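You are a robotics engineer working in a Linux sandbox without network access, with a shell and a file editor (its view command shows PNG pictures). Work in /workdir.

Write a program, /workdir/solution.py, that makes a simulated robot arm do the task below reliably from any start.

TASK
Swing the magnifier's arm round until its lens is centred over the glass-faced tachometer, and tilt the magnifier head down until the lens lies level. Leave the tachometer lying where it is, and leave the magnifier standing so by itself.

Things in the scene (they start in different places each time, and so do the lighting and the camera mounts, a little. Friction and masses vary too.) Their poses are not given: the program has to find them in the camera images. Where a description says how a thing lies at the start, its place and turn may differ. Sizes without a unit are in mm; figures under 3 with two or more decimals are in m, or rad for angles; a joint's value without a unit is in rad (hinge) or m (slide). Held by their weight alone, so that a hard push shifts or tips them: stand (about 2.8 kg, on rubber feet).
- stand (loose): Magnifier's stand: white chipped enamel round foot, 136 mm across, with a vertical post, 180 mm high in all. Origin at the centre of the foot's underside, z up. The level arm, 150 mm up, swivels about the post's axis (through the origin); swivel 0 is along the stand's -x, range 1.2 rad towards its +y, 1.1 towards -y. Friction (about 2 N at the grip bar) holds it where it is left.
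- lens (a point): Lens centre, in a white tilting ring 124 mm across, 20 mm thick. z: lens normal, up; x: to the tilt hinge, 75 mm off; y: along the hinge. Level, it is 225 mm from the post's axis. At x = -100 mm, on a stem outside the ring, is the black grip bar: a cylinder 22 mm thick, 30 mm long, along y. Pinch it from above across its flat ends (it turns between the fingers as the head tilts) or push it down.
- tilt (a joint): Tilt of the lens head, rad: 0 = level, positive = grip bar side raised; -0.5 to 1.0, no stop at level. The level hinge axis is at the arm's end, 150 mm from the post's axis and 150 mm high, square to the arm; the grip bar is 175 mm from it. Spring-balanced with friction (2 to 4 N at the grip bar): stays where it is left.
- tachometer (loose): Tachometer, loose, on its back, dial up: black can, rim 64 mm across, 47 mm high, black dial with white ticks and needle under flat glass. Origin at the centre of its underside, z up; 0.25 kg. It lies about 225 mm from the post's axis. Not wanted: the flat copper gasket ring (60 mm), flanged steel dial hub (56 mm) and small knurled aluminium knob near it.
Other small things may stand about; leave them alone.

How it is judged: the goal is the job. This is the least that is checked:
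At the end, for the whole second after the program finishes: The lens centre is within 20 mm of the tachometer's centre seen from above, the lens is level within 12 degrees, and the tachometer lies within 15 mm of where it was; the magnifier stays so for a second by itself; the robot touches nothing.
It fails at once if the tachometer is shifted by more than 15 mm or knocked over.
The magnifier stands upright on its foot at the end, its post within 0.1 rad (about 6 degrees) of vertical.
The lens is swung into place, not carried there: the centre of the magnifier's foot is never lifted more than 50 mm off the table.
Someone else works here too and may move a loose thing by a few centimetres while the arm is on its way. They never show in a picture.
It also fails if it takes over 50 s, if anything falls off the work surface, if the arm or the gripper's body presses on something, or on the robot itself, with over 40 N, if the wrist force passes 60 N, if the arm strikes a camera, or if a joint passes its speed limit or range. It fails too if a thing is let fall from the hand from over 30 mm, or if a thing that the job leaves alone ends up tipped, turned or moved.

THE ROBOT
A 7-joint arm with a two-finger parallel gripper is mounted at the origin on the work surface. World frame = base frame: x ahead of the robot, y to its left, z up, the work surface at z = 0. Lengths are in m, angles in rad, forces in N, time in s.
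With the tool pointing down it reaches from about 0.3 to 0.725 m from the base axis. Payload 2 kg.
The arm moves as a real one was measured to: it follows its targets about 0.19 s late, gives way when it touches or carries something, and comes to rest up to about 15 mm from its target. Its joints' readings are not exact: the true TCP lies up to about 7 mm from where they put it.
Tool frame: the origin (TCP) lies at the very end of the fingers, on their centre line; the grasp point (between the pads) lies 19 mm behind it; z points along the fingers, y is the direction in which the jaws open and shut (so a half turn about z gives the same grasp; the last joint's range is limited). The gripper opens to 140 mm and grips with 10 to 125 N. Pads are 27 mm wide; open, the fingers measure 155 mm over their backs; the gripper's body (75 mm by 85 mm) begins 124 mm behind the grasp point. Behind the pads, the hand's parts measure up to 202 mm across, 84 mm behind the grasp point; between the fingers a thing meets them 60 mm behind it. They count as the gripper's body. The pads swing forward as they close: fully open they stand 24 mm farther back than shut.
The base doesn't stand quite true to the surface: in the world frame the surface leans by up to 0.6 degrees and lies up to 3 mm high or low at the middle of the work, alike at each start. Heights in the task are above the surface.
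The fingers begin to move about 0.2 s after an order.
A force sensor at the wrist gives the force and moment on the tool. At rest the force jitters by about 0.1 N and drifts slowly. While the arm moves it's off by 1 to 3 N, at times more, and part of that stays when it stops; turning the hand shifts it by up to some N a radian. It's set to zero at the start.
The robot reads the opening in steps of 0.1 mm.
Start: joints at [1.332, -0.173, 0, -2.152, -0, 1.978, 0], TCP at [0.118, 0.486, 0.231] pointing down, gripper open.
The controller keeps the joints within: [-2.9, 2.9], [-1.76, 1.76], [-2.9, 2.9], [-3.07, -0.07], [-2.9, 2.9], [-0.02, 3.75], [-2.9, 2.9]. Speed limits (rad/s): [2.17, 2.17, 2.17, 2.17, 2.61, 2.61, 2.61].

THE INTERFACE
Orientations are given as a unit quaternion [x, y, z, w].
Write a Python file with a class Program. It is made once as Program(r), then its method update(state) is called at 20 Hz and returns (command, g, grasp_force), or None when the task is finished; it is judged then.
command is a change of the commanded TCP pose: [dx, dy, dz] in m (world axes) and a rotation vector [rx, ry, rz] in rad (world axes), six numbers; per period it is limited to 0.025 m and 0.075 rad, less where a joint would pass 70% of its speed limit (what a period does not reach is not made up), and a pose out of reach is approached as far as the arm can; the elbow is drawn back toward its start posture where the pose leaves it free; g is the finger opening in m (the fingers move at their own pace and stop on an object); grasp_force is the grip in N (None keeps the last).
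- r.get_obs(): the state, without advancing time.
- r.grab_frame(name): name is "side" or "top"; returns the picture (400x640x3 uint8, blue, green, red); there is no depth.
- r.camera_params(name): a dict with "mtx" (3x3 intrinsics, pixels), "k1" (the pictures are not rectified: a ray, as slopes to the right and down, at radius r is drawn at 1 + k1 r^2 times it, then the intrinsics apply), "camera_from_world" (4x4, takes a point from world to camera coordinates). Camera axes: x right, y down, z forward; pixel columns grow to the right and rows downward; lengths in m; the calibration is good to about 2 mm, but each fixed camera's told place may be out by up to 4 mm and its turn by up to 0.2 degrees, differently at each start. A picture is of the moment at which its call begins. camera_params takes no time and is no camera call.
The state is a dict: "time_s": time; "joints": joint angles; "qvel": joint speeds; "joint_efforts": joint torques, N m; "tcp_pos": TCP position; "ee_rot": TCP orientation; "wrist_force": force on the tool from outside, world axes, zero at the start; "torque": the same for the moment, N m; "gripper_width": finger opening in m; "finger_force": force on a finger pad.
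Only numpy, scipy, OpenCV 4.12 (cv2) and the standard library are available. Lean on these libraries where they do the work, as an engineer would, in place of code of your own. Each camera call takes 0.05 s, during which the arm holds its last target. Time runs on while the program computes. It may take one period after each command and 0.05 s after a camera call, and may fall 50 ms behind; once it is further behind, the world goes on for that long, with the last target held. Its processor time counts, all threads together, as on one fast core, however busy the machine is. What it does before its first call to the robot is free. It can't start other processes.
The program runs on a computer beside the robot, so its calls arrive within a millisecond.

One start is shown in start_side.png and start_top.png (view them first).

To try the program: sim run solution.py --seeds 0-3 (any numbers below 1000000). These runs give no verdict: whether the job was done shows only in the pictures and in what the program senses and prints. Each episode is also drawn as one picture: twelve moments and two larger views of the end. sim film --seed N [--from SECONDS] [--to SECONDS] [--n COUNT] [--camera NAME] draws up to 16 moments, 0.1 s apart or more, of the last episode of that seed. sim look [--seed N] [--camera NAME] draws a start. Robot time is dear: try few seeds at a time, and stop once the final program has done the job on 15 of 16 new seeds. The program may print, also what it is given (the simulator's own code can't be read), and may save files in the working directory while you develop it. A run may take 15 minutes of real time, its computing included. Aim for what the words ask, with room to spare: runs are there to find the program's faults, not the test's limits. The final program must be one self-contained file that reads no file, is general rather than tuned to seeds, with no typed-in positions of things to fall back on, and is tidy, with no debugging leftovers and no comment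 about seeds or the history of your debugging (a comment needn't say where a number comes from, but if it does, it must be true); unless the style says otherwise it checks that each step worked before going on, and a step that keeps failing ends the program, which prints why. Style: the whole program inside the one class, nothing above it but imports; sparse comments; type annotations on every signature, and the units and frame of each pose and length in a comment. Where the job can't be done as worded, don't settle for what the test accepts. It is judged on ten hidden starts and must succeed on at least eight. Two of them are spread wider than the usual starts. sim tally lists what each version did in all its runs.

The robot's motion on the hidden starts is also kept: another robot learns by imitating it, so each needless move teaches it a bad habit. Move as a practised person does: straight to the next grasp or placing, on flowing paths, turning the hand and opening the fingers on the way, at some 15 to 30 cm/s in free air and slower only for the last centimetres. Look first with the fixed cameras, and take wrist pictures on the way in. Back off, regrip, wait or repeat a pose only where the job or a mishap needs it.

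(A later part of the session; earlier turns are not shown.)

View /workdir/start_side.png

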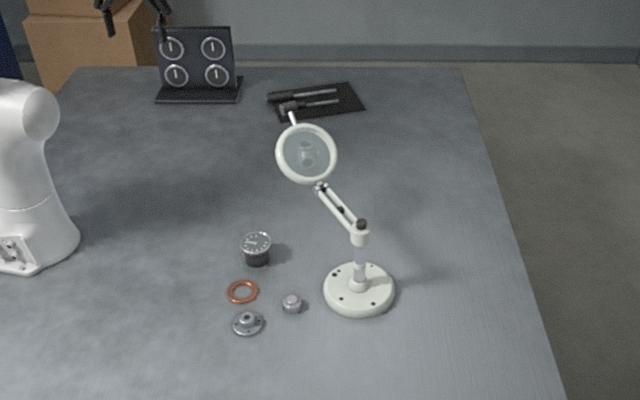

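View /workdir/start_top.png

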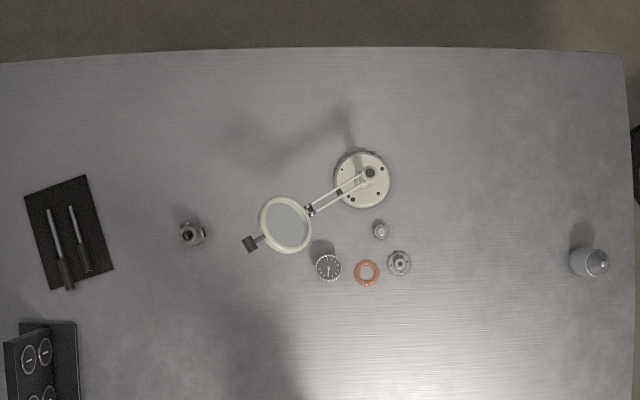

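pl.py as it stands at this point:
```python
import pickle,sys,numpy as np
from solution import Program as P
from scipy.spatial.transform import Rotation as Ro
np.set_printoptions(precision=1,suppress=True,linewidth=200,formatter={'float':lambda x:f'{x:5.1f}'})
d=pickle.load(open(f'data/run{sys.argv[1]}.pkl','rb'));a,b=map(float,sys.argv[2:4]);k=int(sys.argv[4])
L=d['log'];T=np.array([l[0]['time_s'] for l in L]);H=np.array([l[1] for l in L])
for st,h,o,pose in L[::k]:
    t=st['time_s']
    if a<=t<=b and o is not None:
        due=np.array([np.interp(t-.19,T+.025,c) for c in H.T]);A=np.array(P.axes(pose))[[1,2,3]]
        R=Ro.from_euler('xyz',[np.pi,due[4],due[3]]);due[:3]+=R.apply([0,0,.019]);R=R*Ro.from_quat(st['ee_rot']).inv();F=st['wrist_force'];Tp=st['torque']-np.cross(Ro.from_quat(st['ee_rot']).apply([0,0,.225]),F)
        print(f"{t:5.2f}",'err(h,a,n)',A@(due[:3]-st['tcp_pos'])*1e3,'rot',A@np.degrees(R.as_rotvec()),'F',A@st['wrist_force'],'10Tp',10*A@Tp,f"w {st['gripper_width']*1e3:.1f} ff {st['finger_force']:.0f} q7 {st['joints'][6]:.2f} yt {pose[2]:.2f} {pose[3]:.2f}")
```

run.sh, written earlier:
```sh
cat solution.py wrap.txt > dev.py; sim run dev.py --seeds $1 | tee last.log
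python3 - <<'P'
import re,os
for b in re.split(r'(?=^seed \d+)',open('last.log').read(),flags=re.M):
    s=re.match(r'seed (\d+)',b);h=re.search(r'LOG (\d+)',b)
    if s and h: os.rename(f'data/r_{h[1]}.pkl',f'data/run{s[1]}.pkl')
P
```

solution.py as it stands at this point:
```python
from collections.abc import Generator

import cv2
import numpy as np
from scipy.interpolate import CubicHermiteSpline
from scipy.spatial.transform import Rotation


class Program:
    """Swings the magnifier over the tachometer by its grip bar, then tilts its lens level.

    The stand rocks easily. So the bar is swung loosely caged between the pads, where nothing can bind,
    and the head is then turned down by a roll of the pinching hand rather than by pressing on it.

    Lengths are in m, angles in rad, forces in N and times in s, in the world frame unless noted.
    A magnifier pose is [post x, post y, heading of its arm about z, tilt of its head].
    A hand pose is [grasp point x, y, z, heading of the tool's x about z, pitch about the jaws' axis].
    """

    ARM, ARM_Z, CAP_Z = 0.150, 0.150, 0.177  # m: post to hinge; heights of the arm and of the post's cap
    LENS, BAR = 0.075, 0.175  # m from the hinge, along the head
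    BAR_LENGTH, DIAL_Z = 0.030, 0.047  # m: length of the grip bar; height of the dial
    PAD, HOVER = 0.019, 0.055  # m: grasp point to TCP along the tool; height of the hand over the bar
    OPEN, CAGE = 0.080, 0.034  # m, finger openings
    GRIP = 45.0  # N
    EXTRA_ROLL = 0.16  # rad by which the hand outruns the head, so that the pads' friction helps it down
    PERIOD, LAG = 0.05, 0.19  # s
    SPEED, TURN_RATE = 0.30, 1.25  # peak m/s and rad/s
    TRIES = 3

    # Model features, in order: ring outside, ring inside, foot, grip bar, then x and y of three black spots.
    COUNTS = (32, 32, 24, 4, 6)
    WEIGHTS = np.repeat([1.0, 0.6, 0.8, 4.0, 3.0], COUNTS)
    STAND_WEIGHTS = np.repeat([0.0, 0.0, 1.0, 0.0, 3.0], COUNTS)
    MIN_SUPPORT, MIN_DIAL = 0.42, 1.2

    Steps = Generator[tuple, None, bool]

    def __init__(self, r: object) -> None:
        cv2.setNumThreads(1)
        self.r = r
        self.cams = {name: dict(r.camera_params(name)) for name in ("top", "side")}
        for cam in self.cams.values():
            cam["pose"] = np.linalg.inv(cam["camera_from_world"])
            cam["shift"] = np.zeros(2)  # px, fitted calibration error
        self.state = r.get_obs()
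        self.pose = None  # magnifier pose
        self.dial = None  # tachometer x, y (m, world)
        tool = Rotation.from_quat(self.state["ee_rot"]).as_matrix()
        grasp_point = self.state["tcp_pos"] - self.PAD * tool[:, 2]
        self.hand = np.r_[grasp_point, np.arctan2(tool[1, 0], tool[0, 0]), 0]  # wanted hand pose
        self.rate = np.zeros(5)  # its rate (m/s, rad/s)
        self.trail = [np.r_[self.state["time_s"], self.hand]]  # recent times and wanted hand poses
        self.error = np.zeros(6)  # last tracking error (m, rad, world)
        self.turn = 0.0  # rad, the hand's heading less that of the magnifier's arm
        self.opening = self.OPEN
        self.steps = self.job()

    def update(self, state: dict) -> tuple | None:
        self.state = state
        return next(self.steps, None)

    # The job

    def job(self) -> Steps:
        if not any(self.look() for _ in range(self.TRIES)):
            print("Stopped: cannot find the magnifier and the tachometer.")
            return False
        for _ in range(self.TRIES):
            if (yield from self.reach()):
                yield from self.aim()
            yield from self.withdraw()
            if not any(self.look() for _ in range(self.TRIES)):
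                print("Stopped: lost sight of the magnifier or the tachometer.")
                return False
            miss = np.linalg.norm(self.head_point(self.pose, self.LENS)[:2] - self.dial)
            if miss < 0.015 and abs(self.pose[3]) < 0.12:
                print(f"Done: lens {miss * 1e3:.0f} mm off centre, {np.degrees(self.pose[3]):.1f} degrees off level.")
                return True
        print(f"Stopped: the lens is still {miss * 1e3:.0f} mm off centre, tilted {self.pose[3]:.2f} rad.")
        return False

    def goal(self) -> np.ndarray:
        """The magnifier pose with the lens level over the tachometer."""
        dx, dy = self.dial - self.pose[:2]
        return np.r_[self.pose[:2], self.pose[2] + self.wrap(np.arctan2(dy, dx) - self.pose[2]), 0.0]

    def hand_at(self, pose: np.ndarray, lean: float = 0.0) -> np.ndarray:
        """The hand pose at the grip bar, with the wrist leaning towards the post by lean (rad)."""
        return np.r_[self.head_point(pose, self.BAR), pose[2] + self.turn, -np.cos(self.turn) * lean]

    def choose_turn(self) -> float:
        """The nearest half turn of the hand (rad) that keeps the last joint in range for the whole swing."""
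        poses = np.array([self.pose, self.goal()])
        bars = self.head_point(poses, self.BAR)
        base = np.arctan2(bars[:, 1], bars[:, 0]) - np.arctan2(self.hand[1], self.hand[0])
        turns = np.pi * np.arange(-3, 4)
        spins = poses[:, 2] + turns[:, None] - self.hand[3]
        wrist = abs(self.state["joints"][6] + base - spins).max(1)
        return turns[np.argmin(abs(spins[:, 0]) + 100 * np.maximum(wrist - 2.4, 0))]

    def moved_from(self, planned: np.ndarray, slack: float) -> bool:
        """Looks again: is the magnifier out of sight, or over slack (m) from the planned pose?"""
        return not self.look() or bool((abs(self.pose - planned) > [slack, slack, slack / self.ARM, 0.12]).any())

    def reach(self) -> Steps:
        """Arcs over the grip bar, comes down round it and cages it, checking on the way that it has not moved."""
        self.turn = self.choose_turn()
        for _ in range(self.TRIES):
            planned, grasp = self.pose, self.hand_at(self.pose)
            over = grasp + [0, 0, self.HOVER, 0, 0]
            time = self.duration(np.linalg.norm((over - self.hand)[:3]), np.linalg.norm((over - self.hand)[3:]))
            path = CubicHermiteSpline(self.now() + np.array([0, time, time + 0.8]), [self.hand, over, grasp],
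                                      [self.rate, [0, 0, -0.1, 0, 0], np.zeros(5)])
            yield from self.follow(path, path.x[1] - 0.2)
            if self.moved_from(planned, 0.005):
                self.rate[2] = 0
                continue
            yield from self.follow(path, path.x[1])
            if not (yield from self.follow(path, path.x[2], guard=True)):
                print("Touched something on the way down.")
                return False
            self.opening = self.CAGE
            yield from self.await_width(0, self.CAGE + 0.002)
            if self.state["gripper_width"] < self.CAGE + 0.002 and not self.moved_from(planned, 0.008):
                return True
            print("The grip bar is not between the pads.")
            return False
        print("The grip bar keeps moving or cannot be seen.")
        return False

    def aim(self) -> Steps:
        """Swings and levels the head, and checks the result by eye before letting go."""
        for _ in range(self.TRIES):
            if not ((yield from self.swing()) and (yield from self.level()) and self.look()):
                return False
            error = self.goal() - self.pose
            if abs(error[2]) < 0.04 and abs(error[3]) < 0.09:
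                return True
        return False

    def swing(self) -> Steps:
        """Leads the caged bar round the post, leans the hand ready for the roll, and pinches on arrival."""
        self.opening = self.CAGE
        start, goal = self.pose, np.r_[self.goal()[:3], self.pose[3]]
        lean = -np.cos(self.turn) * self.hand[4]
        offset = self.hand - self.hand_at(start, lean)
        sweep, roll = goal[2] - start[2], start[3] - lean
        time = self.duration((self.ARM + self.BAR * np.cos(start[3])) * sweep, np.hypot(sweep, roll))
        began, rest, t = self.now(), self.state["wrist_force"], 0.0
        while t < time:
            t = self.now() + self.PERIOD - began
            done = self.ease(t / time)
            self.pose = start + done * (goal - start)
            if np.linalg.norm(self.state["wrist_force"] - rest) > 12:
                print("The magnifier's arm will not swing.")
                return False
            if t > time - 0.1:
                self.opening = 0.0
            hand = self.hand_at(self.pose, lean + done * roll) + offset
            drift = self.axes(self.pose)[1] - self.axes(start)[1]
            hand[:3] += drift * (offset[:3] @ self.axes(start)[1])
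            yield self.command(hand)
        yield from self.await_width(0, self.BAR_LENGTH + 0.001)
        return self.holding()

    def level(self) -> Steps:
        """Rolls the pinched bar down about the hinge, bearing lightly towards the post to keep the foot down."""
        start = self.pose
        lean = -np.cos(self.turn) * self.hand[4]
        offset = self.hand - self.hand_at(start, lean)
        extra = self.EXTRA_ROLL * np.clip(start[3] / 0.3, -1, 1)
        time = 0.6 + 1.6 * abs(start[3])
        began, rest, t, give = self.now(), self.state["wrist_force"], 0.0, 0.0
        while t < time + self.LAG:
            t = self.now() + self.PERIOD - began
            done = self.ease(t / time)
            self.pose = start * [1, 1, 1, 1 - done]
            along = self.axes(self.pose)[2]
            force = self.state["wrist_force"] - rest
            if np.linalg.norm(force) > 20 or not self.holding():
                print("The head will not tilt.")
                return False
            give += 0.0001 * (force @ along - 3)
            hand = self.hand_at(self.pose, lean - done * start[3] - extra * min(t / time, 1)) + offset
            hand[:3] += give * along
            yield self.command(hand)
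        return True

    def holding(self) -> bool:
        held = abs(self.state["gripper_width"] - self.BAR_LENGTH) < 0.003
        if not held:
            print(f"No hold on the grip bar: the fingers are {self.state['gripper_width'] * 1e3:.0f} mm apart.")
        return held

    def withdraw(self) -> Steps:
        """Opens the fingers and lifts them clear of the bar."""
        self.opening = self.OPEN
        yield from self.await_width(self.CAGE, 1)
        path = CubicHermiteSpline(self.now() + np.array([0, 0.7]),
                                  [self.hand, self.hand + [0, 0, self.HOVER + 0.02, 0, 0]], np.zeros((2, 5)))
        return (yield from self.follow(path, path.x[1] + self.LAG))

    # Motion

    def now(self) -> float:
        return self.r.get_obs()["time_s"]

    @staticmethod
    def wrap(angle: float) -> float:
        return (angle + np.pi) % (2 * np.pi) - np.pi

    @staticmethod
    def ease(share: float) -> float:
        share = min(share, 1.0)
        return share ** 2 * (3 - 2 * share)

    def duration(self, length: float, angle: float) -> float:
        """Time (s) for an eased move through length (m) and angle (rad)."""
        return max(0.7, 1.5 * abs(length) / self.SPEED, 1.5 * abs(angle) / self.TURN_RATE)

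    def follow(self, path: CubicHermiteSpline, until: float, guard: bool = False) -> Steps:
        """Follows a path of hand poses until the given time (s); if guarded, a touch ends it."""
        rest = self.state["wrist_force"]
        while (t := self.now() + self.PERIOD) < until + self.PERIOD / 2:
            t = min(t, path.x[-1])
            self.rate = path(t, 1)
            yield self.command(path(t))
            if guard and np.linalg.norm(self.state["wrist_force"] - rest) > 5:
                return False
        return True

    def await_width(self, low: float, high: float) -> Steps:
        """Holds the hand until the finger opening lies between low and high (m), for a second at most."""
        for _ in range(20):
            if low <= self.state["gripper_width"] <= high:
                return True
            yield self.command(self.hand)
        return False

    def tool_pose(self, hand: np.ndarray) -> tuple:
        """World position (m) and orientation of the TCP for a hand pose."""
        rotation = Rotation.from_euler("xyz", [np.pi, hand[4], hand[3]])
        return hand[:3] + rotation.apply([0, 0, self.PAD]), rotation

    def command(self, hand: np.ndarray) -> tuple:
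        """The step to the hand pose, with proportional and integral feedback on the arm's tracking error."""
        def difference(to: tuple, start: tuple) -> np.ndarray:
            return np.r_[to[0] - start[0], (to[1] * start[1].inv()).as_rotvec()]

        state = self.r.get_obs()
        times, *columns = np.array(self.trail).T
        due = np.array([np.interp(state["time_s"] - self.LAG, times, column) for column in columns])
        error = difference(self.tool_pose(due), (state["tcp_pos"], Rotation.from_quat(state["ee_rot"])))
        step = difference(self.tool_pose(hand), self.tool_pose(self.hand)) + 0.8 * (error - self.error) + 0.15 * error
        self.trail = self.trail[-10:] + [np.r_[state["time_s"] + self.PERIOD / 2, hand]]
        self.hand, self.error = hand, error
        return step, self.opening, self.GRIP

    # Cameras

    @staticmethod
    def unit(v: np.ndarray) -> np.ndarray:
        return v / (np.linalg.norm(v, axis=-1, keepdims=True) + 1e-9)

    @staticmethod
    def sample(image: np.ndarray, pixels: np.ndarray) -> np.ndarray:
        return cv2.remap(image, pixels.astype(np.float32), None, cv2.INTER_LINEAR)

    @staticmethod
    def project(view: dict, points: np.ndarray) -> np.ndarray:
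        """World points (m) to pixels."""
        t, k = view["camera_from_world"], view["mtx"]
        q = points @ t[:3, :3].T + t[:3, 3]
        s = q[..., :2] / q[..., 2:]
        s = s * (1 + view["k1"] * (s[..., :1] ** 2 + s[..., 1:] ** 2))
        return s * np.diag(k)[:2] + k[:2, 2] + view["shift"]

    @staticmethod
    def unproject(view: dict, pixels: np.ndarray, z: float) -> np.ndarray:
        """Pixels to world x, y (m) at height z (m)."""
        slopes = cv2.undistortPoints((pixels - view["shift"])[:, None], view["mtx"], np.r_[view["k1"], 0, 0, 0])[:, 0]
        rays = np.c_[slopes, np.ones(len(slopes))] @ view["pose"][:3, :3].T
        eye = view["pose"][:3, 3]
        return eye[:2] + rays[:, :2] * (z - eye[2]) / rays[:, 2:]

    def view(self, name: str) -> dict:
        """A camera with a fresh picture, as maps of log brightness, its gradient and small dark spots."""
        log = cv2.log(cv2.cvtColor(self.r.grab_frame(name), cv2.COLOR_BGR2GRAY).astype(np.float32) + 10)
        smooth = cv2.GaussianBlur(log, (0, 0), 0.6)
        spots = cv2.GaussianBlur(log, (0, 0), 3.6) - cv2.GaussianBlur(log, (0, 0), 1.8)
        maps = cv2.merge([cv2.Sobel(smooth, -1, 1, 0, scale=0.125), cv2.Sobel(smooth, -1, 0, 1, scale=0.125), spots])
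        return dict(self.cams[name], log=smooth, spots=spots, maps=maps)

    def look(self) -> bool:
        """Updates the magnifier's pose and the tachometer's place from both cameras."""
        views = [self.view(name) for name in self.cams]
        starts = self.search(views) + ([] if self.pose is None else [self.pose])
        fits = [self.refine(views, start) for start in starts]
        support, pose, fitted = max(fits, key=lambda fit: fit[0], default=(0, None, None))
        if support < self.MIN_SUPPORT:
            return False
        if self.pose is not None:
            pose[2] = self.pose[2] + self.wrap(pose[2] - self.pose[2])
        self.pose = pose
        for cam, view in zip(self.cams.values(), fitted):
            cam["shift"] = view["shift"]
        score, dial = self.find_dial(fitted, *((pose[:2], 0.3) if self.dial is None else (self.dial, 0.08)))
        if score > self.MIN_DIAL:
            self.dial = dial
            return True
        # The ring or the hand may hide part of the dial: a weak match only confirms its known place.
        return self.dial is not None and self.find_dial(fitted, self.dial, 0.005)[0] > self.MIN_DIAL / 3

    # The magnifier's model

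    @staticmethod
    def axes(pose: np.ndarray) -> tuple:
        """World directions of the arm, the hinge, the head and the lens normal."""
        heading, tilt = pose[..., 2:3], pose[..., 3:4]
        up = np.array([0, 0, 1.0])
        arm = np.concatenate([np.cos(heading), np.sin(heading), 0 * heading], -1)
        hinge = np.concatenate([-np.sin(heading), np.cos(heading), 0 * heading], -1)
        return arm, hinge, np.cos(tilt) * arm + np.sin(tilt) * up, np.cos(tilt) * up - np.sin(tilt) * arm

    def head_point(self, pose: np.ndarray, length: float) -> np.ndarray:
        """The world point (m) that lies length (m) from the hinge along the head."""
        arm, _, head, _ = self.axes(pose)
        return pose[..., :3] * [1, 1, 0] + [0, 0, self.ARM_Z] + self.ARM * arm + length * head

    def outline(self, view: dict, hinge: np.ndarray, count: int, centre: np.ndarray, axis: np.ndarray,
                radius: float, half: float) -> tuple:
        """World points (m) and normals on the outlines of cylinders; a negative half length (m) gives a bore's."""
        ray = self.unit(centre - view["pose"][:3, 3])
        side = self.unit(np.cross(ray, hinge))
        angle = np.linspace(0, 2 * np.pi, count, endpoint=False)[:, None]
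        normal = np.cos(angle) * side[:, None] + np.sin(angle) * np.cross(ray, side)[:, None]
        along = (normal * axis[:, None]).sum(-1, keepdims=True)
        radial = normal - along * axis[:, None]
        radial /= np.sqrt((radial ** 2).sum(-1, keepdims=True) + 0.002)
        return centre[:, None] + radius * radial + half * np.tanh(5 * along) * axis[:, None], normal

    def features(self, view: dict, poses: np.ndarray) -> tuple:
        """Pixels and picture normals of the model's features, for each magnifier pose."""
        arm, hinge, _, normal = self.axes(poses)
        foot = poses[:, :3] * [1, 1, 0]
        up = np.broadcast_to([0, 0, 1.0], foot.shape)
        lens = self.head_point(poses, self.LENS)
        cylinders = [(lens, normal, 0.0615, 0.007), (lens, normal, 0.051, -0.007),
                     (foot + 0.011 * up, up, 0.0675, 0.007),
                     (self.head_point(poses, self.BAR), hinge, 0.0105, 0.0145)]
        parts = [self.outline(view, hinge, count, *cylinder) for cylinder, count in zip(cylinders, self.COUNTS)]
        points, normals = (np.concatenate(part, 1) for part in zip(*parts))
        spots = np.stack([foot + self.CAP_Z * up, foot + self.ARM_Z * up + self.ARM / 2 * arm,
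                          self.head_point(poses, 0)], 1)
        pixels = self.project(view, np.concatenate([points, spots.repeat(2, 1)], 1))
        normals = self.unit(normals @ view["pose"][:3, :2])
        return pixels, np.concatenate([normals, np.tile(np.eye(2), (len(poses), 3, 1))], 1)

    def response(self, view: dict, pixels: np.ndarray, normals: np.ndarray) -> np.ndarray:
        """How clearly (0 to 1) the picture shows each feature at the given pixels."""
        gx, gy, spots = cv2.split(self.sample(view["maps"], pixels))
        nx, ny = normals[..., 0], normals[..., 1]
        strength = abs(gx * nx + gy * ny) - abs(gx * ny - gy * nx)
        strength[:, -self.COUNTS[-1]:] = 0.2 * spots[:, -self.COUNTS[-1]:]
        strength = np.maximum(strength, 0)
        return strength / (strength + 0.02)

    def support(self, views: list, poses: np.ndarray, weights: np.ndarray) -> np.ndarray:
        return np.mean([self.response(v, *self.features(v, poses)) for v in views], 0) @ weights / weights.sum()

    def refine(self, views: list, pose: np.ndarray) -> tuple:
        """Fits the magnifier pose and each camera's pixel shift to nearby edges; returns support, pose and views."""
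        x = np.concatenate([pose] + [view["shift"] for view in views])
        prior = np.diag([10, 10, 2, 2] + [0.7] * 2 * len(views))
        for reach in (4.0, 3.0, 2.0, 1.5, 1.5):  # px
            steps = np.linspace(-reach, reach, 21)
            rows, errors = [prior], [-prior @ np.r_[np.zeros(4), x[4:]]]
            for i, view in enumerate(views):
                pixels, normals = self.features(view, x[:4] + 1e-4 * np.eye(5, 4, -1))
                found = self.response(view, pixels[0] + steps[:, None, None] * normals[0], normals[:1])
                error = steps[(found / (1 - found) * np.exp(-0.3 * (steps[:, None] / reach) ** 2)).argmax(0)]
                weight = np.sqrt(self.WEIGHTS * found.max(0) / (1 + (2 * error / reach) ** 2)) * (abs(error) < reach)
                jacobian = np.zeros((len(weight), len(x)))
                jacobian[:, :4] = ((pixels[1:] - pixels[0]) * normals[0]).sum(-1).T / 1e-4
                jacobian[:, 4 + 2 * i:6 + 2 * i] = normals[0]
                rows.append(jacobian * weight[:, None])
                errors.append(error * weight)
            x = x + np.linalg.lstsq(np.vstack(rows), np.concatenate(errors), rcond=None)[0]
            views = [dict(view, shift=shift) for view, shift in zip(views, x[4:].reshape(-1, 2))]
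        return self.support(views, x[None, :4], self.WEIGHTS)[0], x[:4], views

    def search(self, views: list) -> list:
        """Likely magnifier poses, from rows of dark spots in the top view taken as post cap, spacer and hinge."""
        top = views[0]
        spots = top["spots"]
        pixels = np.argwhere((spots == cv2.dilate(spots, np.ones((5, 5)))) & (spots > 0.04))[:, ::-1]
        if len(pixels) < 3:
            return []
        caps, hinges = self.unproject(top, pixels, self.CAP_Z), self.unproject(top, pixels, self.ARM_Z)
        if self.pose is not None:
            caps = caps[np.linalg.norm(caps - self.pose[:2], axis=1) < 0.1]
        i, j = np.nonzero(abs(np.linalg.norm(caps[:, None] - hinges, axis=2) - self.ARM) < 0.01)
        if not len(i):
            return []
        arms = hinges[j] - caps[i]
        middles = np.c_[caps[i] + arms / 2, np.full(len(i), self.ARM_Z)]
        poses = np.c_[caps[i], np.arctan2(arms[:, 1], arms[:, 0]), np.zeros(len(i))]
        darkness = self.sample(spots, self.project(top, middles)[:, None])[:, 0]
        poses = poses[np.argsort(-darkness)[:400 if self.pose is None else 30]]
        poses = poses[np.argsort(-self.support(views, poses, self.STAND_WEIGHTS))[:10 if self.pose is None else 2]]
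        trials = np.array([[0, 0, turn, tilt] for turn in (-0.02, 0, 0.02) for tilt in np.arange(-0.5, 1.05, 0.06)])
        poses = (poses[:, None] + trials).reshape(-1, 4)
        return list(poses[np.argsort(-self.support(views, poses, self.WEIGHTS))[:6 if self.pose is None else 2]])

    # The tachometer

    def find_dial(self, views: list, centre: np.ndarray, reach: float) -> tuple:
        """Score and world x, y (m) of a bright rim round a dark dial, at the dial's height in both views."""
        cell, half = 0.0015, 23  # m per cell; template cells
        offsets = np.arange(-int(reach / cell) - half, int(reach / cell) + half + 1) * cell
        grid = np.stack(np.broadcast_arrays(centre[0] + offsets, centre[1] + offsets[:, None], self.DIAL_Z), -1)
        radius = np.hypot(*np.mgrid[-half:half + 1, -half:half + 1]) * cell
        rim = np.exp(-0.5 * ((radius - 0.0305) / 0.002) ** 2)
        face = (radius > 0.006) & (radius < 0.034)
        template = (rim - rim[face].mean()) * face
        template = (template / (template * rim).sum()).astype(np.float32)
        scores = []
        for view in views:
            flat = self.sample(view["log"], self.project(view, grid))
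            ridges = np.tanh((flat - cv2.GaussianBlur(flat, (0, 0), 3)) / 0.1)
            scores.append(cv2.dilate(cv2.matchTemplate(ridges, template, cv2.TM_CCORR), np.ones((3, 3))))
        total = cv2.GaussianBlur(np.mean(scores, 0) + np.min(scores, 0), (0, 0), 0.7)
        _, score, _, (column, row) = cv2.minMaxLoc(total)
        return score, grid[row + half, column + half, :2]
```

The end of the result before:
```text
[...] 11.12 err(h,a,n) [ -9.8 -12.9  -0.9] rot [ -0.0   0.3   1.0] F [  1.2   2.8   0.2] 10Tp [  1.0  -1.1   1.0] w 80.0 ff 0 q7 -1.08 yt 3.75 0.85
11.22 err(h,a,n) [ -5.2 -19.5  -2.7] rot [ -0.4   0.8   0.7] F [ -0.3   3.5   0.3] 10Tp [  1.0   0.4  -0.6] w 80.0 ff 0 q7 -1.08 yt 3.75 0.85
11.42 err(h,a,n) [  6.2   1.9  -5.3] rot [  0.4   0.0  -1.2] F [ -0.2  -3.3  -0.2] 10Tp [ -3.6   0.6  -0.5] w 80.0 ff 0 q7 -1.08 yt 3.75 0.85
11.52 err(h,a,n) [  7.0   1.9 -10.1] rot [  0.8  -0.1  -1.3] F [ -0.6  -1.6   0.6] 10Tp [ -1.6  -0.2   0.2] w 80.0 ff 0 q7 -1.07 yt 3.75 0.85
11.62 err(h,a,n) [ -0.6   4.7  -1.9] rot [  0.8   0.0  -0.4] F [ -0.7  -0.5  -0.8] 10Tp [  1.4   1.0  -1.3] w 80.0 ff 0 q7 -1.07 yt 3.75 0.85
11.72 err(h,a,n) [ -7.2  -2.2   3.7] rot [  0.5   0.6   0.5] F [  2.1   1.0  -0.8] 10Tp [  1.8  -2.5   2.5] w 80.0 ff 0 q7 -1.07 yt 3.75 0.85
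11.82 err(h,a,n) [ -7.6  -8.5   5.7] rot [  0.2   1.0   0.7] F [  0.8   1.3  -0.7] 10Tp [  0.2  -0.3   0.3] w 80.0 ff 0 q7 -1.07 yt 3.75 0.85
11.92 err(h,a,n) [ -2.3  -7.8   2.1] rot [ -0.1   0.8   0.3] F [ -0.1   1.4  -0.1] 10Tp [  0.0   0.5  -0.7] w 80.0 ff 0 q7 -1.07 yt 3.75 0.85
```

```bash
cd /workdir; python3 - <<'E'
s=open('solution.py').read()
def rep(a,b):
    global s
    assert a in s,a
    s=s.replace(a,b)
def between(a,b,new):
    global s
    i=s.index(a);j=s.index(b,i);s=s[:i]+new+s[j:]
rep("import CubicHermiteSpline","import BPoly")
rep('''    and the head is then turned down by a roll of the pinching hand rather than by pressing on it.''','''    and is then pinched and led down while the hand bears towards the post, which keeps the foot flat.''')
between("    GRIP = 45","    PERIOD",'''    GRIP = 15.0  # N, light so that the bar can turn between the pads
    ROLL = 0.4  # rad: the hand rolls with the head at first, so that the pads' friction helps it down
''')
rep("0.30, 1.25","0.33, 1.35")
rep("        self.error = np.zeros(6)  # last tracking error (m, rad, world)\n","")
between("    def moved_from","    def reach",'''    def moved_from(self, planned: np.ndarray, slack: float) -> bool:
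        """Looks again: is the magnifier out of sight, or over slack (m) from the planned pose?"""
        if not self.look() or (abs(self.pose - planned) > [slack, slack, slack / self.ARM, 0.15]).any():
            return True
        self.pose[3] = planned[3]  # the tilt was seen better before the fingers hid the bar
        return False

''')
between("            path = CubicHermiteSpline(self.now() + np.array([0, time,","            yield from self.follow(path, path.x[1] - 0.2)",'''            path = self.spline([0, time, time + 0.9], [self.hand, over, grasp], [self.rate, [0, 0, -0.1, 0, 0], 0])
''')
rep("path.x[1] - 0.2","path.x[1] - 0.4")
between("    def swing","    def holding",'''    def swing(self) -> Steps:
        """Leads the caged bar round the post, leans the hand ready for the roll, and pinches on arrival."""
        self.opening = self.CAGE
        start, goal = self.pose, np.r_[self.goal()[:3], self.pose[3]]
        offset = self.hand - self.hand_at(start)
        room = (0.66 - np.linalg.norm(self.head_point(goal, self.BAR)[:2])) / 0.33  # lean within the arm's reach
        lean = np.clip(min(start[3] - 0.2, room), 0, self.ROLL)
        sweep = goal[2] - start[2]
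        time = self.duration((self.ARM + self.BAR * np.cos(start[3])) * sweep, np.hypot(sweep, lean))
        began, t = self.now(), 0.0
        while t < time:
            t = self.now() + self.PERIOD - began
            done = self.ease(t / time)
            self.pose = start + done * (goal - start)
            if np.linalg.norm(self.state["wrist_force"]) > 15:
                print("The magnifier's arm will not swing.")
                return False
            if t > time - 0.15:
                self.opening = 0.0
            yield self.command(self.hand_at(self.pose, done * lean) + offset)
        yield from self.await_width(0, self.BAR_LENGTH + 0.001)
        return self.holding()

    def level(self) -> Steps:
        """Leads the pinched bar down about the hinge, and takes out what the swing left of the heading error."""
        start, goal = self.pose, self.goal()
        lean = -np.cos(self.turn) * self.hand[4]
        offset = self.hand - self.hand_at(start, lean)
        time = 0.8 + 1.4 * abs(start[3]) + 2 * abs(goal[2] - start[2])
        began, t, push = self.now(), 0.0, 0.0
        while t < time + self.LAG:
            t = self.now() + self.PERIOD - began
            self.pose = start + self.ease(t / time) * (goal - start)
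            force, along = self.state["wrist_force"], self.axes(self.pose)[2]
            if np.linalg.norm(force) > 28 or not self.holding():
                print("The head will not tilt.")
                return False
            last, push = push, (6 + 8 * max(self.pose[3], 0)) * self.ease(t / 0.5)  # N towards the hinge
            shove = 0.0006 * (push - last) + 0.0001 * (push - force @ along)
            hand = self.hand_at(self.pose, lean * (1 - self.ease(t / (0.7 * time)))) + offset
            yield self.command(hand, along, -shove)
        return True

''')
rep("(yield from self.swing()) and (yield from self.level()) and self.look()","(yield from self.swing()) and self.look() and (yield from self.level()) and self.look()")
between("        path = CubicHermiteSpline(self.now() + np.array([0, 0.7","        return (yield from self.follow(path, path.x[1] + self.LAG","""        path = self.spline([0, 0.8], [self.hand, self.hand + [0, 0, self.HOVER + 0.02, 0, 0]], [0, 0])
""")
rep("share ** 2 * (3 - 2 * share)","share ** 3 * (10 - 15 * share + 6 * share ** 2)")
rep("max(0.7, 1.5 * abs(length) / self.SPEED, 1.5 * abs(angle) / self.TURN_RATE)\n",'''max(0.9, 1.875 * abs(length) / self.SPEED, 1.875 * abs(angle) / self.TURN_RATE)

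    def spline(self, times: list, hands: list, rates: list) -> BPoly:
        """A smooth path through hand poses and their rates, at times (s) from now."""
        knots = [[hand, np.zeros(5) + rate, np.zeros(5)] for hand, rate in zip(hands, rates)]
        return BPoly.from_derivatives(self.now() + np.array(times), knots)
''')
rep("path: CubicHermiteSpline","path: BPoly")
between("    def command(","        def difference",'''    def command(self, hand: np.ndarray, along: np.ndarray | None = None, shove: float = 0.0) -> tuple:
        """The step to the hand pose, plus a share of the arm's tracking error.

        While the bar is pinched it sets the hand's turn and its place in the world direction along;
        those errors are left alone, and the step gains shove (m) in that direction.
        """
''')
between("        step = difference(","        self.trail = self.trail[-10",'''        step = difference(self.tool_pose(hand), self.tool_pose(self.hand))
        if along is None:
            step += 0.08 * error
        else:
            step[:3] += 0.08 * (error[:3] - (error[:3] @ along) * along) + shove * along
''')
rep("self.hand, self.error = hand, error","self.hand = hand")
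open('solution.py','w').write(s)
E
bash run.sh 0-2; python3 pl.py 1 3 12 2
```

```text
seed 0: ran (8.51 s, 0.26 s of it while the program computed)
  peaks (forces smoothed over 0.04 s; joint_speed as a share of its limit): {'wrist_N': 6.63, 'joint_speed': 0.6}
  printed:
    0.00-0.29 True pose [0.794 0.107 2.783 0.659] dial [0.575 0.076] R 0.221 sup [0.68, 0.67, 0.68, 0.68, 0.69, 0.67] ds 2.67
    2.69-2.79 True pose [0.792 0.106 2.781 0.667] dial [0.575 0.074] R 0.220 sup [0.63, 0.63, 0.62] ds 2.61
    4.39-4.49 True pose [0.793 0.106 2.784 0.677] dial [0.575 0.074] R 0.220 sup [0.56, 0.55, 0.55] ds 2.54
    5.49-5.59 False pose [0.793 0.106 3.286 0.659] dial [0.575 0.074] R 0.220 sup [0.28, 0.28, 0.4] ds 0.00
    6.84-6.94 False pose [0.793 0.106 3.286 0.659] dial [0.575 0.074] R 0.220 sup [0.28, 0.27, 0.37] ds 0.00
    6.94-7.04 False pose [0.793 0.106 3.286 0.659] dial [0.575 0.074] R 0.220 sup [0.34, 0.34, 0.39] ds 0.00
    7.04-7.14 False pose [0.793 0.106 3.286 0.659] dial [0.575 0.074] R 0.220 sup [0.35, 0.34, 0.37] ds 0.00
    Stopped: lost sight of the magnifier or the tachometer.
    LOG 32355
seed 1: ran (12.27 s, 0.12 s of it while the program computed)
  peaks (forces smoothed over 0.04 s; joint_speed as a share of its limit): {'wrist_N': 10.25, 'joint_speed': 0.69}
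  printed:
    0.00-0.23 True pose [ 0.779 -0.1    2.359  0.788] dial [ 0.591 -0.227] R 0.227 sup [0.66, 0.66, 0.66, 0.66, 0.65, 0.66] ds 1.71
    3.33-3.42 True pose [ 0.779 -0.101  2.363  0.82 ] dial [ 0.591 -0.229] R 0.227 sup [0.61, 0.6, 0.61] ds 1.98
    5.03-5.12 True pose [ 0.779 -0.102  2.363  0.794] dial [ 0.59  -0.229] R 0.228 sup [0.59, 0.57, 0.59] ds 1.85
    7.33-7.42 True pose [ 0.776 -0.108  3.687  0.74 ] dial [ 0.59  -0.229] R 0.222 sup [0.45, 0.43, 0.42] ds 0.56
    9.53-9.62 True pose [ 0.776 -0.105  3.73  -0.061] dial [ 0.59  -0.229] R 0.224 sup [0.61, 0.63, 0.62] ds 1.15
    10.88-10.97 True pose [ 0.775 -0.107  3.72   0.046] dial [ 0.591 -0.226] R 0.219 sup [0.7, 0.62, 0.61] ds 1.23
    Done: lens 6 mm off centre, 2.7 degrees off level.
    LOG 36340
seed 2: ran (11.94 s, 0.19 s of it while the program computed)
  peaks (forces smoothed over 0.04 s; joint_speed as a share of its limit): {'wrist_N': 13.73, 'joint_speed': 0.66}
  printed:
    0.00-0.29 True pose [ 0.655 -0.194  1.755  0.759] dial [ 0.448 -0.101] R 0.227 sup [0.74, 0.74, 0.74, 0.66, 0.74, 0.65] ds 2.46
    3.69-3.79 True pose [ 0.655 -0.194  1.754  0.755] dial [ 0.448 -0.101] R 0.227 sup [0.64, 0.62, 0.65] ds 2.32
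    5.39-5.49 True pose [ 0.655 -0.194  1.754  0.769] dial [ 0.448 -0.101] R 0.227 sup [0.63, 0.62, 0.63] ds 2.34
    7.09-7.19 True pose [ 0.648 -0.197  2.661  0.648] dial [ 0.448 -0.101] R 0.221 sup [0.57, 0.51, 0.52] ds 1.07
    9.19-9.29 True pose [ 0.649 -0.197  2.718  0.03 ] dial [ 0.448 -0.1  ] R 0.223 sup [0.63, 0.62, 0.62] ds 1.50
    10.54-10.64 True pose [ 0.649 -0.197  2.72   0.073] dial [ 0.448 -0.1  ] R 0.223 sup [0.67, 0.72, 0.67] ds 1.39
    Done: lens 7 mm off centre, 4.2 degrees off level.
    LOG 32002
seed 0 drawn, picture: /workdir/pics/film_33_0.png
seed 1 drawn, picture: /workdir/pics/film_33_1.png
seed 2 drawn, picture: /workdir/pics/film_33_2.png
3 run
 3.02 err(h,a,n) [ -5.9   4.6  -5.0] rot [ -1.2  -0.6   1.0] F [  0.6  -0.4   0.7] 10Tp [ -2.6  -1.2   1.4] w 80.0 ff 0 q7 0.82 yt 2.36 0.79
 3.12 err(h,a,n) [ -3.9   4.5  -4.7] rot [ -0.9  -0.5   1.2] F [  0.5   0.5   1.2] 10Tp [ -2.0  -1.1   1.3] w 80.0 ff 0 q7 0.85 yt 2.36 0.79
 3.23 err(h,a,n) [ -1.9   4.5  -4.6] rot [ -0.7  -0.4   1.3] F [ -1.0  -0.9  -0.2] 10Tp [ -1.7   1.2  -1.2] w 80.0 ff 0 q7 0.87 yt 2.36 0.79
 3.33 err(h,a,n) [ -0.9   4.4  -4.6] rot [ -0.4  -0.4   1.4] F [ -0.1   0.3  -0.7] 10Tp [  1.2  -0.4   0.3] w 80.0 ff 0 q7 0.89 yt 2.36 0.79
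 3.52 err(h,a,n) [ -3.0  -4.6  -7.6] rot [  0.2  -1.1   1.5] F [  0.7   0.9  -0.7] 10Tp [  2.2  -1.3   1.6] w 80.0 ff 0 q7 0.91 yt 2.36 0.79
 3.62 err(h,a,n) [ -2.2  -4.7  -9.3] rot [  0.3  -0.9   1.8] F [  0.2  -0.3  -0.4] 10Tp [ -0.6  -0.6   0.6] w 80.0 ff 0 q7 0.92 yt 2.36 0.79
 3.73 err(h,a,n) [  0.6  -1.2  -9.8] rot [  0.1  -0.5   1.9] F [ -0.9  -0.1  -0.3] 10Tp [ -0.4   0.8  -0.9] w 80.0 ff 0 q7 0.93 yt 2.36 0.79
 3.83 err(h,a,n) [  3.0   0.1 -10.4] rot [  0.1  -0.4   1.8] F [  0.0   0.1  -0.3] 10Tp [ -0.4  -0.4   0.5] w 80.0 ff 0 q7 0.93 yt 2.36 0.79
 3.92 err(h,a,n) [  4.9   2.0  -9.6] rot [  0.1  -0.3   1.7] F [  0.9   0.0  -1.8] 10Tp [  2.1  -1.9   1.9] w 80.0 ff 0 q7 0.93 yt 2.36 0.79
 4.03 err(h,a,n) [  6.4   4.3  -7.9] rot [  0.1  -0.3   1.6] F [  0.6   0.9  -1.5] 10Tp [  2.9  -1.2   1.4] w 80.0 ff 0 q7 0.93 yt 2.36 0.79
 4.12 err(h,a,n) [  7.2   6.3  -5.8] rot [  0.1  -0.3   1.5] F [  0.2   0.2  -0.3] 10Tp [ -0.1  -0.8   0.7] w 80.0 ff 0 q7 0.93 yt 2.36 0.79
 4.22 err(h,a,n) [  7.3   7.3  -3.6] rot [  0.2  -0.2   1.4] F [  0.1  -0.8  -0.6] 10Tp [ -1.3  -0.6   0.6] w 80.0 ff 0 q7 0.93 yt 2.36 0.79
 4.33 err(h,a,n) [  6.6   7.1  -1.8] rot [  0.3  -0.1   1.2] F [ -0.1  -0.0  -0.4] 10Tp [ -0.3  -0.2   0.2] w 80.0 ff 0 q7 0.93 yt 2.36 0.79
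 4.42 err(h,a,n) [  5.4   5.9  -0.3] rot [  0.4  -0.0   1.0] F [  0.6   0.3   0.2] 10Tp [ -1.1  -1.3   1.1] w 80.0 ff 0 q7 0.93 yt 2.36 0.79
 4.53 err(h,a,n) [  4.2   4.4   0.9] rot [  0.4   0.1   0.8] F [ -0.8  -0.1  -0.1] 10Tp [ -0.9   0.9  -1.0] w 80.0 ff 0 q7 0.93 yt 2.36 0.79
 4.62 err(h,a,n) [  3.0   2.7   1.8] rot [  0.5   0.2   0.6] F [ -0.2  -0.0  -0.1] 10Tp [ -0.8   0.3  -0.3] w 80.0 ff 0 q7 0.93 yt 2.36 0.79
 4.72 err(h,a,n) [  2.0   1.1   2.5] rot [  0.6   0.3   0.4] F [  0.1   0.3  -0.2] 10Tp [ -0.3  -0.1   0.1] w 80.0 ff 0 q7 0.93 yt 2.36 0.79
 4.83 err(h,a,n) [  1.4  -0.4   2.8] rot [  0.6   0.5   0.3] F [ -0.2   0.3  -0.6] 10Tp [  0.5   0.4  -0.3] w 80.0 ff 0 q7 0.93 yt 2.36 0.79
 4.92 err(h,a,n) [  1.0  -1.7   2.7] rot [  0.6   0.5   0.1] F [  0.2   0.4  -0.6] 10Tp [  0.6  -0.3   0.2] w 57.7 ff 0 q7 0.93 yt 2.36 0.79
 5.03 err(h,a,n) [  0.9  -2.6   2.6] rot [  0.6   0.6   0.0] F [  0.3   0.4  -0.2] 10Tp [  0.2  -0.3   0.3] w 34.8 ff 0 q7 0.93 yt 2.36 0.79
 5.22 err(h,a,n) [  1.0  -3.0   2.7] rot [  0.6   0.7  -0.0] F [  0.0   0.5  -0.2] 10Tp [  0.3  -0.1  -0.2] w 34.0 ff 0 q7 0.93 yt 2.37 0.79
 5.33 err(h,a,n) [  1.3  -2.9   2.8] rot [  0.6   0.7  -0.0] F [  0.2   0.6  -0.2] 10Tp [  0.4  -0.3   0.2] w 34.0 ff 0 q7 0.93 yt 2.38 0.79
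 5.42 err(h,a,n) [  1.8  -2.8   3.0] rot [  0.6   0.8   0.1] F [ -0.1   0.3  -0.4] 10Tp [  0.2   0.1  -0.3] w 34.0 ff 0 q7 0.93 yt 2.41 0.79
 5.53 err(h,a,n) [  3.7  -2.3   3.0] rot [  0.6   1.1   0.3] F [ -0.7   0.6   0.2] 10Tp [ -0.3   0.6  -0.8] w 34.0 ff 0 q7 0.92 yt 2.46 0.79
 5.62 err(h,a,n) [  7.6  -1.4   2.1] rot [  0.5   1.2   0.3] F [ -3.3   0.7  -1.7] 10Tp [  1.4  -0.9   0.8] w 34.0 ff 1 q7 0.89 yt 2.52 0.79
 5.72 err(h,a,n) [ 12.0  -0.2   1.0] rot [  0.4   1.3   0.4] F [ -4.2   1.6  -2.3] 10Tp [ -0.6  -0.9   1.1] w 34.0 ff 1 q7 0.84 yt 2.60 0.79
 5.83 err(h,a,n) [ 15.8   1.5  -0.6] rot [  0.3   1.4   0.4] F [ -4.5   2.5  -2.6] 10Tp [  0.1  -1.0   1.4] w 34.0 ff 1 q7 0.77 yt 2.69 0.79
 5.92 err(h,a,n) [ 18.0   3.6  -3.0] rot [  0.1   1.5   0.4] F [ -5.2   1.9  -3.7] 10Tp [  1.5  -0.4   0.6] w 34.0 ff 1 q7 0.67 yt 2.80 0.79
 6.03 err(h,a,n) [ 17.2   5.2  -5.0] rot [ -0.0   1.8   0.4] F [ -4.6   1.9  -1.2] 10Tp [ -1.6  -1.0   1.4] w 34.0 ff 1 q7 0.54 yt 2.91 0.79
 6.12 err(h,a,n) [ 14.1   5.0  -5.4] rot [ -0.0   2.3   0.4] F [ -5.2   0.7  -1.5] 10Tp [ -0.5   1.0  -0.8] w 34.0 ff 1 q7 0.39 yt 3.03 0.79
 6.22 err(h,a,n) [  9.0   3.8  -4.1] rot [ -0.2   2.6   0.4] F [ -5.1   1.0  -1.5] 10Tp [  2.7   3.0  -2.8] w 34.0 ff 1 q7 0.22 yt 3.15 0.79
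 6.33 err(h,a,n) [  4.2   1.7  -1.7] rot [ -0.6   2.6   0.6] F [ -1.6  -0.6  -2.8] 10Tp [  4.6  -1.5   0.9] w 34.0 ff 1 q7 0.04 yt 3.27 0.79
 6.42 err(h,a,n) [  2.4  -0.8   1.6] rot [ -1.4   2.4   0.7] F [ -1.7  -1.9   2.4] 10Tp [ -1.1   1.3  -1.5] w 34.0 ff 1 q7 -0.14 yt 3.38 0.79
 6.53 err(h,a,n) [  4.2  -4.6   4.5] rot [ -2.2   2.0   0.8] F [ -0.2  -0.9   0.1] 10Tp [  3.2  -1.5   0.7] w 34.0 ff 1 q7 -0.31 yt 3.47 0.79
 6.62 err(h,a,n) [  8.3  -7.7   6.2] rot [ -2.5   1.5   0.7] F [ -1.0  -1.9  -0.7] 10Tp [  2.2  -0.8   0.3] w 34.0 ff 1 q7 -0.47 yt 3.56 0.79
 6.72 err(h,a,n) [ 12.4  -8.8   7.0] rot [ -2.5   1.1   0.5] F [ -0.7   1.9  -0.8] 10Tp [  6.4  -3.0   2.3] w 34.0 ff 1 q7 -0.61 yt 3.63 0.79
 6.83 err(h,a,n) [ 15.1  -9.6   7.6] rot [ -1.9   0.7   0.1] F [ -3.0   0.4  -1.9] 10Tp [  1.8  -0.6   0.9] w 34.0 ff 1 q7 -0.73 yt 3.67 0.79
 6.92 err(h,a,n) [ 14.9 -10.3   8.4] rot [ -1.2   0.4  -0.3] F [ -4.3   3.3  -1.5] 10Tp [  3.4   1.1  -0.2] w 34.0 ff 1 q7 -0.83 yt 3.71 0.79
 7.03 err(h,a,n) [ 12.2 -10.8   9.1] rot [ -0.5   0.1  -0.7] F [ -2.6   3.5  -0.8] 10Tp [  1.3  -1.6   2.0] w 34.0 ff 1 q7 -0.90 yt 3.72 0.79
 7.12 err(h,a,n) [  8.0  -9.8   9.3] rot [  0.1  -0.2  -1.0] F [ -3.9   3.5   0.1] 10Tp [  0.3   0.8   0.3] w 34.0 ff 1 q7 -0.95 yt 3.73 0.79
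 7.22 err(h,a,n) [  3.6  -7.5   8.8] rot [  0.6  -0.4  -1.2] F [ -1.9   2.5  -2.1] 10Tp [  1.4  -2.7   2.6] w 34.0 ff 1 q7 -0.98 yt 3.73 0.79
 7.33 err(h,a,n) [ -0.8  -6.2   8.0] rot [  1.1  -0.6  -1.3] F [ -1.5   5.3  -1.1] 10Tp [  1.3  -2.1   1.3] w 30.2 ff 15 q7 -0.99 yt 3.69 0.74
 7.53 err(h,a,n) [ -4.7  -6.3   6.2] rot [  1.5  -0.8  -1.5] F [ -3.0   4.6  -1.8] 10Tp [  0.3  -0.5   2.6] w 30.2 ff 15 q7 -1.00 yt 3.69 0.74
 7.62 err(h,a,n) [ -4.7  -6.3   5.2] rot [  1.5  -0.9  -1.6] F [ -2.8   4.2  -1.7] 10Tp [ -0.5  -0.7   2.2] w 30.2 ff 15 q7 -1.00 yt 3.69 0.73
 7.72 err(h,a,n) [ -4.7  -6.3   4.4] rot [  1.6  -0.9  -1.7] F [ -2.6   5.3  -1.1] 10Tp [ -2.2  -1.8   2.5] w 30.2 ff 15 q7 -1.00 yt 3.69 0.70
 7.83 err(h,a,n) [ -4.7  -6.4   3.0] rot [  1.9  -0.8  -1.7] F [ -3.1   7.3   1.5] 10Tp [ -2.4  -0.7   1.8] w 30.2 ff 15 q7 -1.00 yt 3.69 0.67
 7.92 err(h,a,n) [ -4.7  -6.5  -0.0] rot [  2.4  -0.6  -1.7] F [ -2.9   7.5   2.9] 10Tp [ -0.9  -1.8   2.5] w 30.2 ff 15 q7 -1.00 yt 3.69 0.63
 8.03 err(h,a,n) [ -6.4  -6.2  -5.1] rot [  3.0  -0.6  -1.7] F [ -4.3   7.7   4.9] 10Tp [ -2.8  -0.4   3.2] w 30.1 ff 14 q7 -1.01 yt 3.69 0.57
 8.12 err(h,a,n) [-10.0  -5.7  -9.6] rot [  3.6  -0.9  -1.7] F [ -2.7   7.0   6.5] 10Tp [ -4.1  -2.9   3.7] w 30.0 ff 14 q7 -1.02 yt 3.70 0.51
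 8.22 err(h,a,n) [-15.3  -5.8 -12.3] rot [  4.1  -1.4  -1.6] F [ -2.7   7.5   6.6] 10Tp [ -1.4   0.2   1.7] w 29.8 ff 14 q7 -1.03 yt 3.70 0.44
 8.32 err(h,a,n) [-20.9  -6.1 -13.1] rot [  4.3  -1.9  -1.4] F [ -1.6   7.0   7.1] 10Tp [  0.1  -0.6   1.3] w 29.6 ff 14 q7 -1.04 yt 3.70 0.37
 8.43 err(h,a,n) [-22.1  -7.2 -11.5] rot [  4.5  -1.9  -1.4] F [ -1.0   6.9   7.5] 10Tp [ -1.9  -3.6   1.5] w 29.6 ff 15 q7 -1.06 yt 3.70 0.29
 8.53 err(h,a,n) [-21.1  -8.8  -8.7] rot [  4.6  -1.8  -1.5] F [ -0.2   7.4   6.0] 10Tp [ -0.9  -0.8   0.7] w 29.6 ff 14 q7 -1.08 yt 3.71 0.23
 8.62 err(h,a,n) [-20.5 -10.7  -5.7] rot [  4.7  -1.9  -1.4] F [  1.2   5.7   5.7] 10Tp [ -3.9   0.6  -0.3] w 29.6 ff 15 q7 -1.09 yt 3.71 0.16
 8.72 err(h,a,n) [-19.6 -12.2  -2.8] rot [  4.6  -2.1  -1.4] F [  3.0   6.4   5.1] 10Tp [ -1.9  -0.8  -0.8] w 29.6 ff 15 q7 -1.10 yt 3.71 0.11
 8.82 err(h,a,n) [-17.1 -13.6  -0.2] rot [  4.5  -2.1  -1.3] F [  4.1   6.7   4.9] 10Tp [ -2.0  -1.8  -2.1] w 29.6 ff 16 q7 -1.10 yt 3.71 0.06
 8.93 err(h,a,n) [-13.6 -14.5   2.1] rot [  4.4  -2.0  -1.2] F [  2.3   7.4   4.0] 10Tp [ -1.1   3.8  -2.8] w 29.6 ff 17 q7 -1.10 yt 3.71 0.03
 9.03 err(h,a,n) [-10.4 -15.0   3.5] rot [  4.3  -2.0  -1.2] F [  3.6   7.1   4.1] 10Tp [ -1.6   2.1  -3.8] w 29.6 ff 19 q7 -1.10 yt 3.72 0.01
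 9.12 err(h,a,n) [ -7.8 -15.3   4.3] rot [  4.2  -2.0  -1.2] F [  2.9   6.8   4.9] 10Tp [ -1.8   4.4  -4.0] w 29.6 ff 21 q7 -1.10 yt 3.72 0.00
 9.22 err(h,a,n) [ -5.8 -15.5   4.6] rot [  4.1  -2.0  -1.3] F [  3.6   5.9   4.6] 10Tp [ -3.4   3.4  -4.9] w 29.6 ff 22 q7 -1.10 yt 3.72 0.00
 9.32 err(h,a,n) [ -4.6 -15.5   4.3] rot [  4.0  -2.0  -1.3] F [  3.3   6.7   4.6] 10Tp [ -1.5   5.3  -5.7] w 29.6 ff 23 q7 -1.10 yt 3.72 0.00
 9.43 err(h,a,n) [ -3.9 -15.4   3.6] rot [  3.9  -2.1  -1.3] F [  3.6   6.1   3.2] 10Tp [ -1.6   4.7  -6.4] w 29.6 ff 24 q7 -1.10 yt 3.72 0.00
 9.53 err(h,a,n) [ -2.8 -15.6   2.6] rot [  3.8  -1.9  -1.4] F [  4.0   6.2   3.6] 10Tp [ -1.3   5.1  -6.9] w 29.7 ff 25 q7 -1.10 yt 3.73 -0.06
 9.72 err(h,a,n) [ -1.9 -15.5   2.5] rot [  3.7  -1.9  -1.4] F [  4.5   5.7   3.1] 10Tp [ -1.9   4.3  -7.8] w 29.7 ff 25 q7 -1.10 yt 3.73 -0.06
 9.82 err(h,a,n) [ -1.8 -15.4   2.5] rot [  3.6  -1.9  -1.3] F [  4.0   6.5   3.6] 10Tp [ -3.3   5.2  -7.3] w 29.7 ff 25 q7 -1.10 yt 3.73 -0.06
 9.93 err(h,a,n) [  4.1  -7.9   4.9] rot [  2.8  -1.2  -1.3] F [ -0.1   0.9  -0.4] 10Tp [  1.8  -0.1   0.1] w 52.0 ff 0 q7 -1.10 yt 3.73 -0.06
10.03 err(h,a,n) [ 11.7   2.3   7.5] rot [  2.1  -0.6  -1.6] F [ -0.4  -0.7  -0.3] 10Tp [ -0.8  -0.3   0.1] w 77.0 ff 0 q7 -1.10 yt 3.73 -0.06
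10.12 err(h,a,n) [ 15.2   8.3   8.8] rot [  1.5  -0.3  -1.6] F [ -0.3  -1.1   0.3] 10Tp [ -1.3  -0.1   0.0] w 80.0 ff 0 q7 -1.10 yt 3.73 -0.06
10.22 err(h,a,n) [ 14.8   9.2  12.3] rot [  1.1  -0.3  -1.4] F [ -0.1  -0.6  -0.7] 10Tp [ -1.1  -0.4  -0.1] w 80.0 ff 0 q7 -1.10 yt 3.73 -0.06
10.32 err(h,a,n) [ 11.8   7.0  16.2] rot [  0.7  -0.5  -1.0] F [  1.2  -0.2  -1.0] 10Tp [ -1.0  -2.8  -0.2] w 80.0 ff 0 q7 -1.11 yt 3.73 -0.06
10.43 err(h,a,n) [  8.6   3.8  17.3] rot [  0.5  -0.5  -0.7] F [  0.2   0.5  -0.5] 10Tp [  0.5  -0.5  -0.1] w 80.0 ff 0 q7 -1.11 yt 3.73 -0.06
10.53 err(h,a,n) [  5.8   1.8  14.1] rot [  0.2  -0.5  -0.4] F [  1.3   1.1  -0.2] 10Tp [  1.5  -3.0  -0.2] w 80.0 ff 0 q7 -1.12 yt 3.73 -0.06
10.62 err(h,a,n) [  3.9   1.1   7.7] rot [ -0.1  -0.6  -0.3] F [  1.4  -0.7  -0.7] 10Tp [ -2.6  -3.2  -0.3] w 80.0 ff 0 q7 -1.12 yt 3.73 -0.06
10.72 err(h,a,n) [  3.0   1.4   0.3] rot [ -0.3  -0.8  -0.2] F [ -0.2   0.6   0.9] 10Tp [  0.5   0.3   0.1] w 80.0 ff 0 q7 -1.12 yt 3.73 -0.06
10.82 err(h,a,n) [  2.7   1.8  -5.0] rot [ -0.4  -0.8  -0.1] F [ -1.1   0.1   1.3] 10Tp [ -0.5   2.1   0.2] w 80.0 ff 0 q7 -1.12 yt 3.73 -0.06
```

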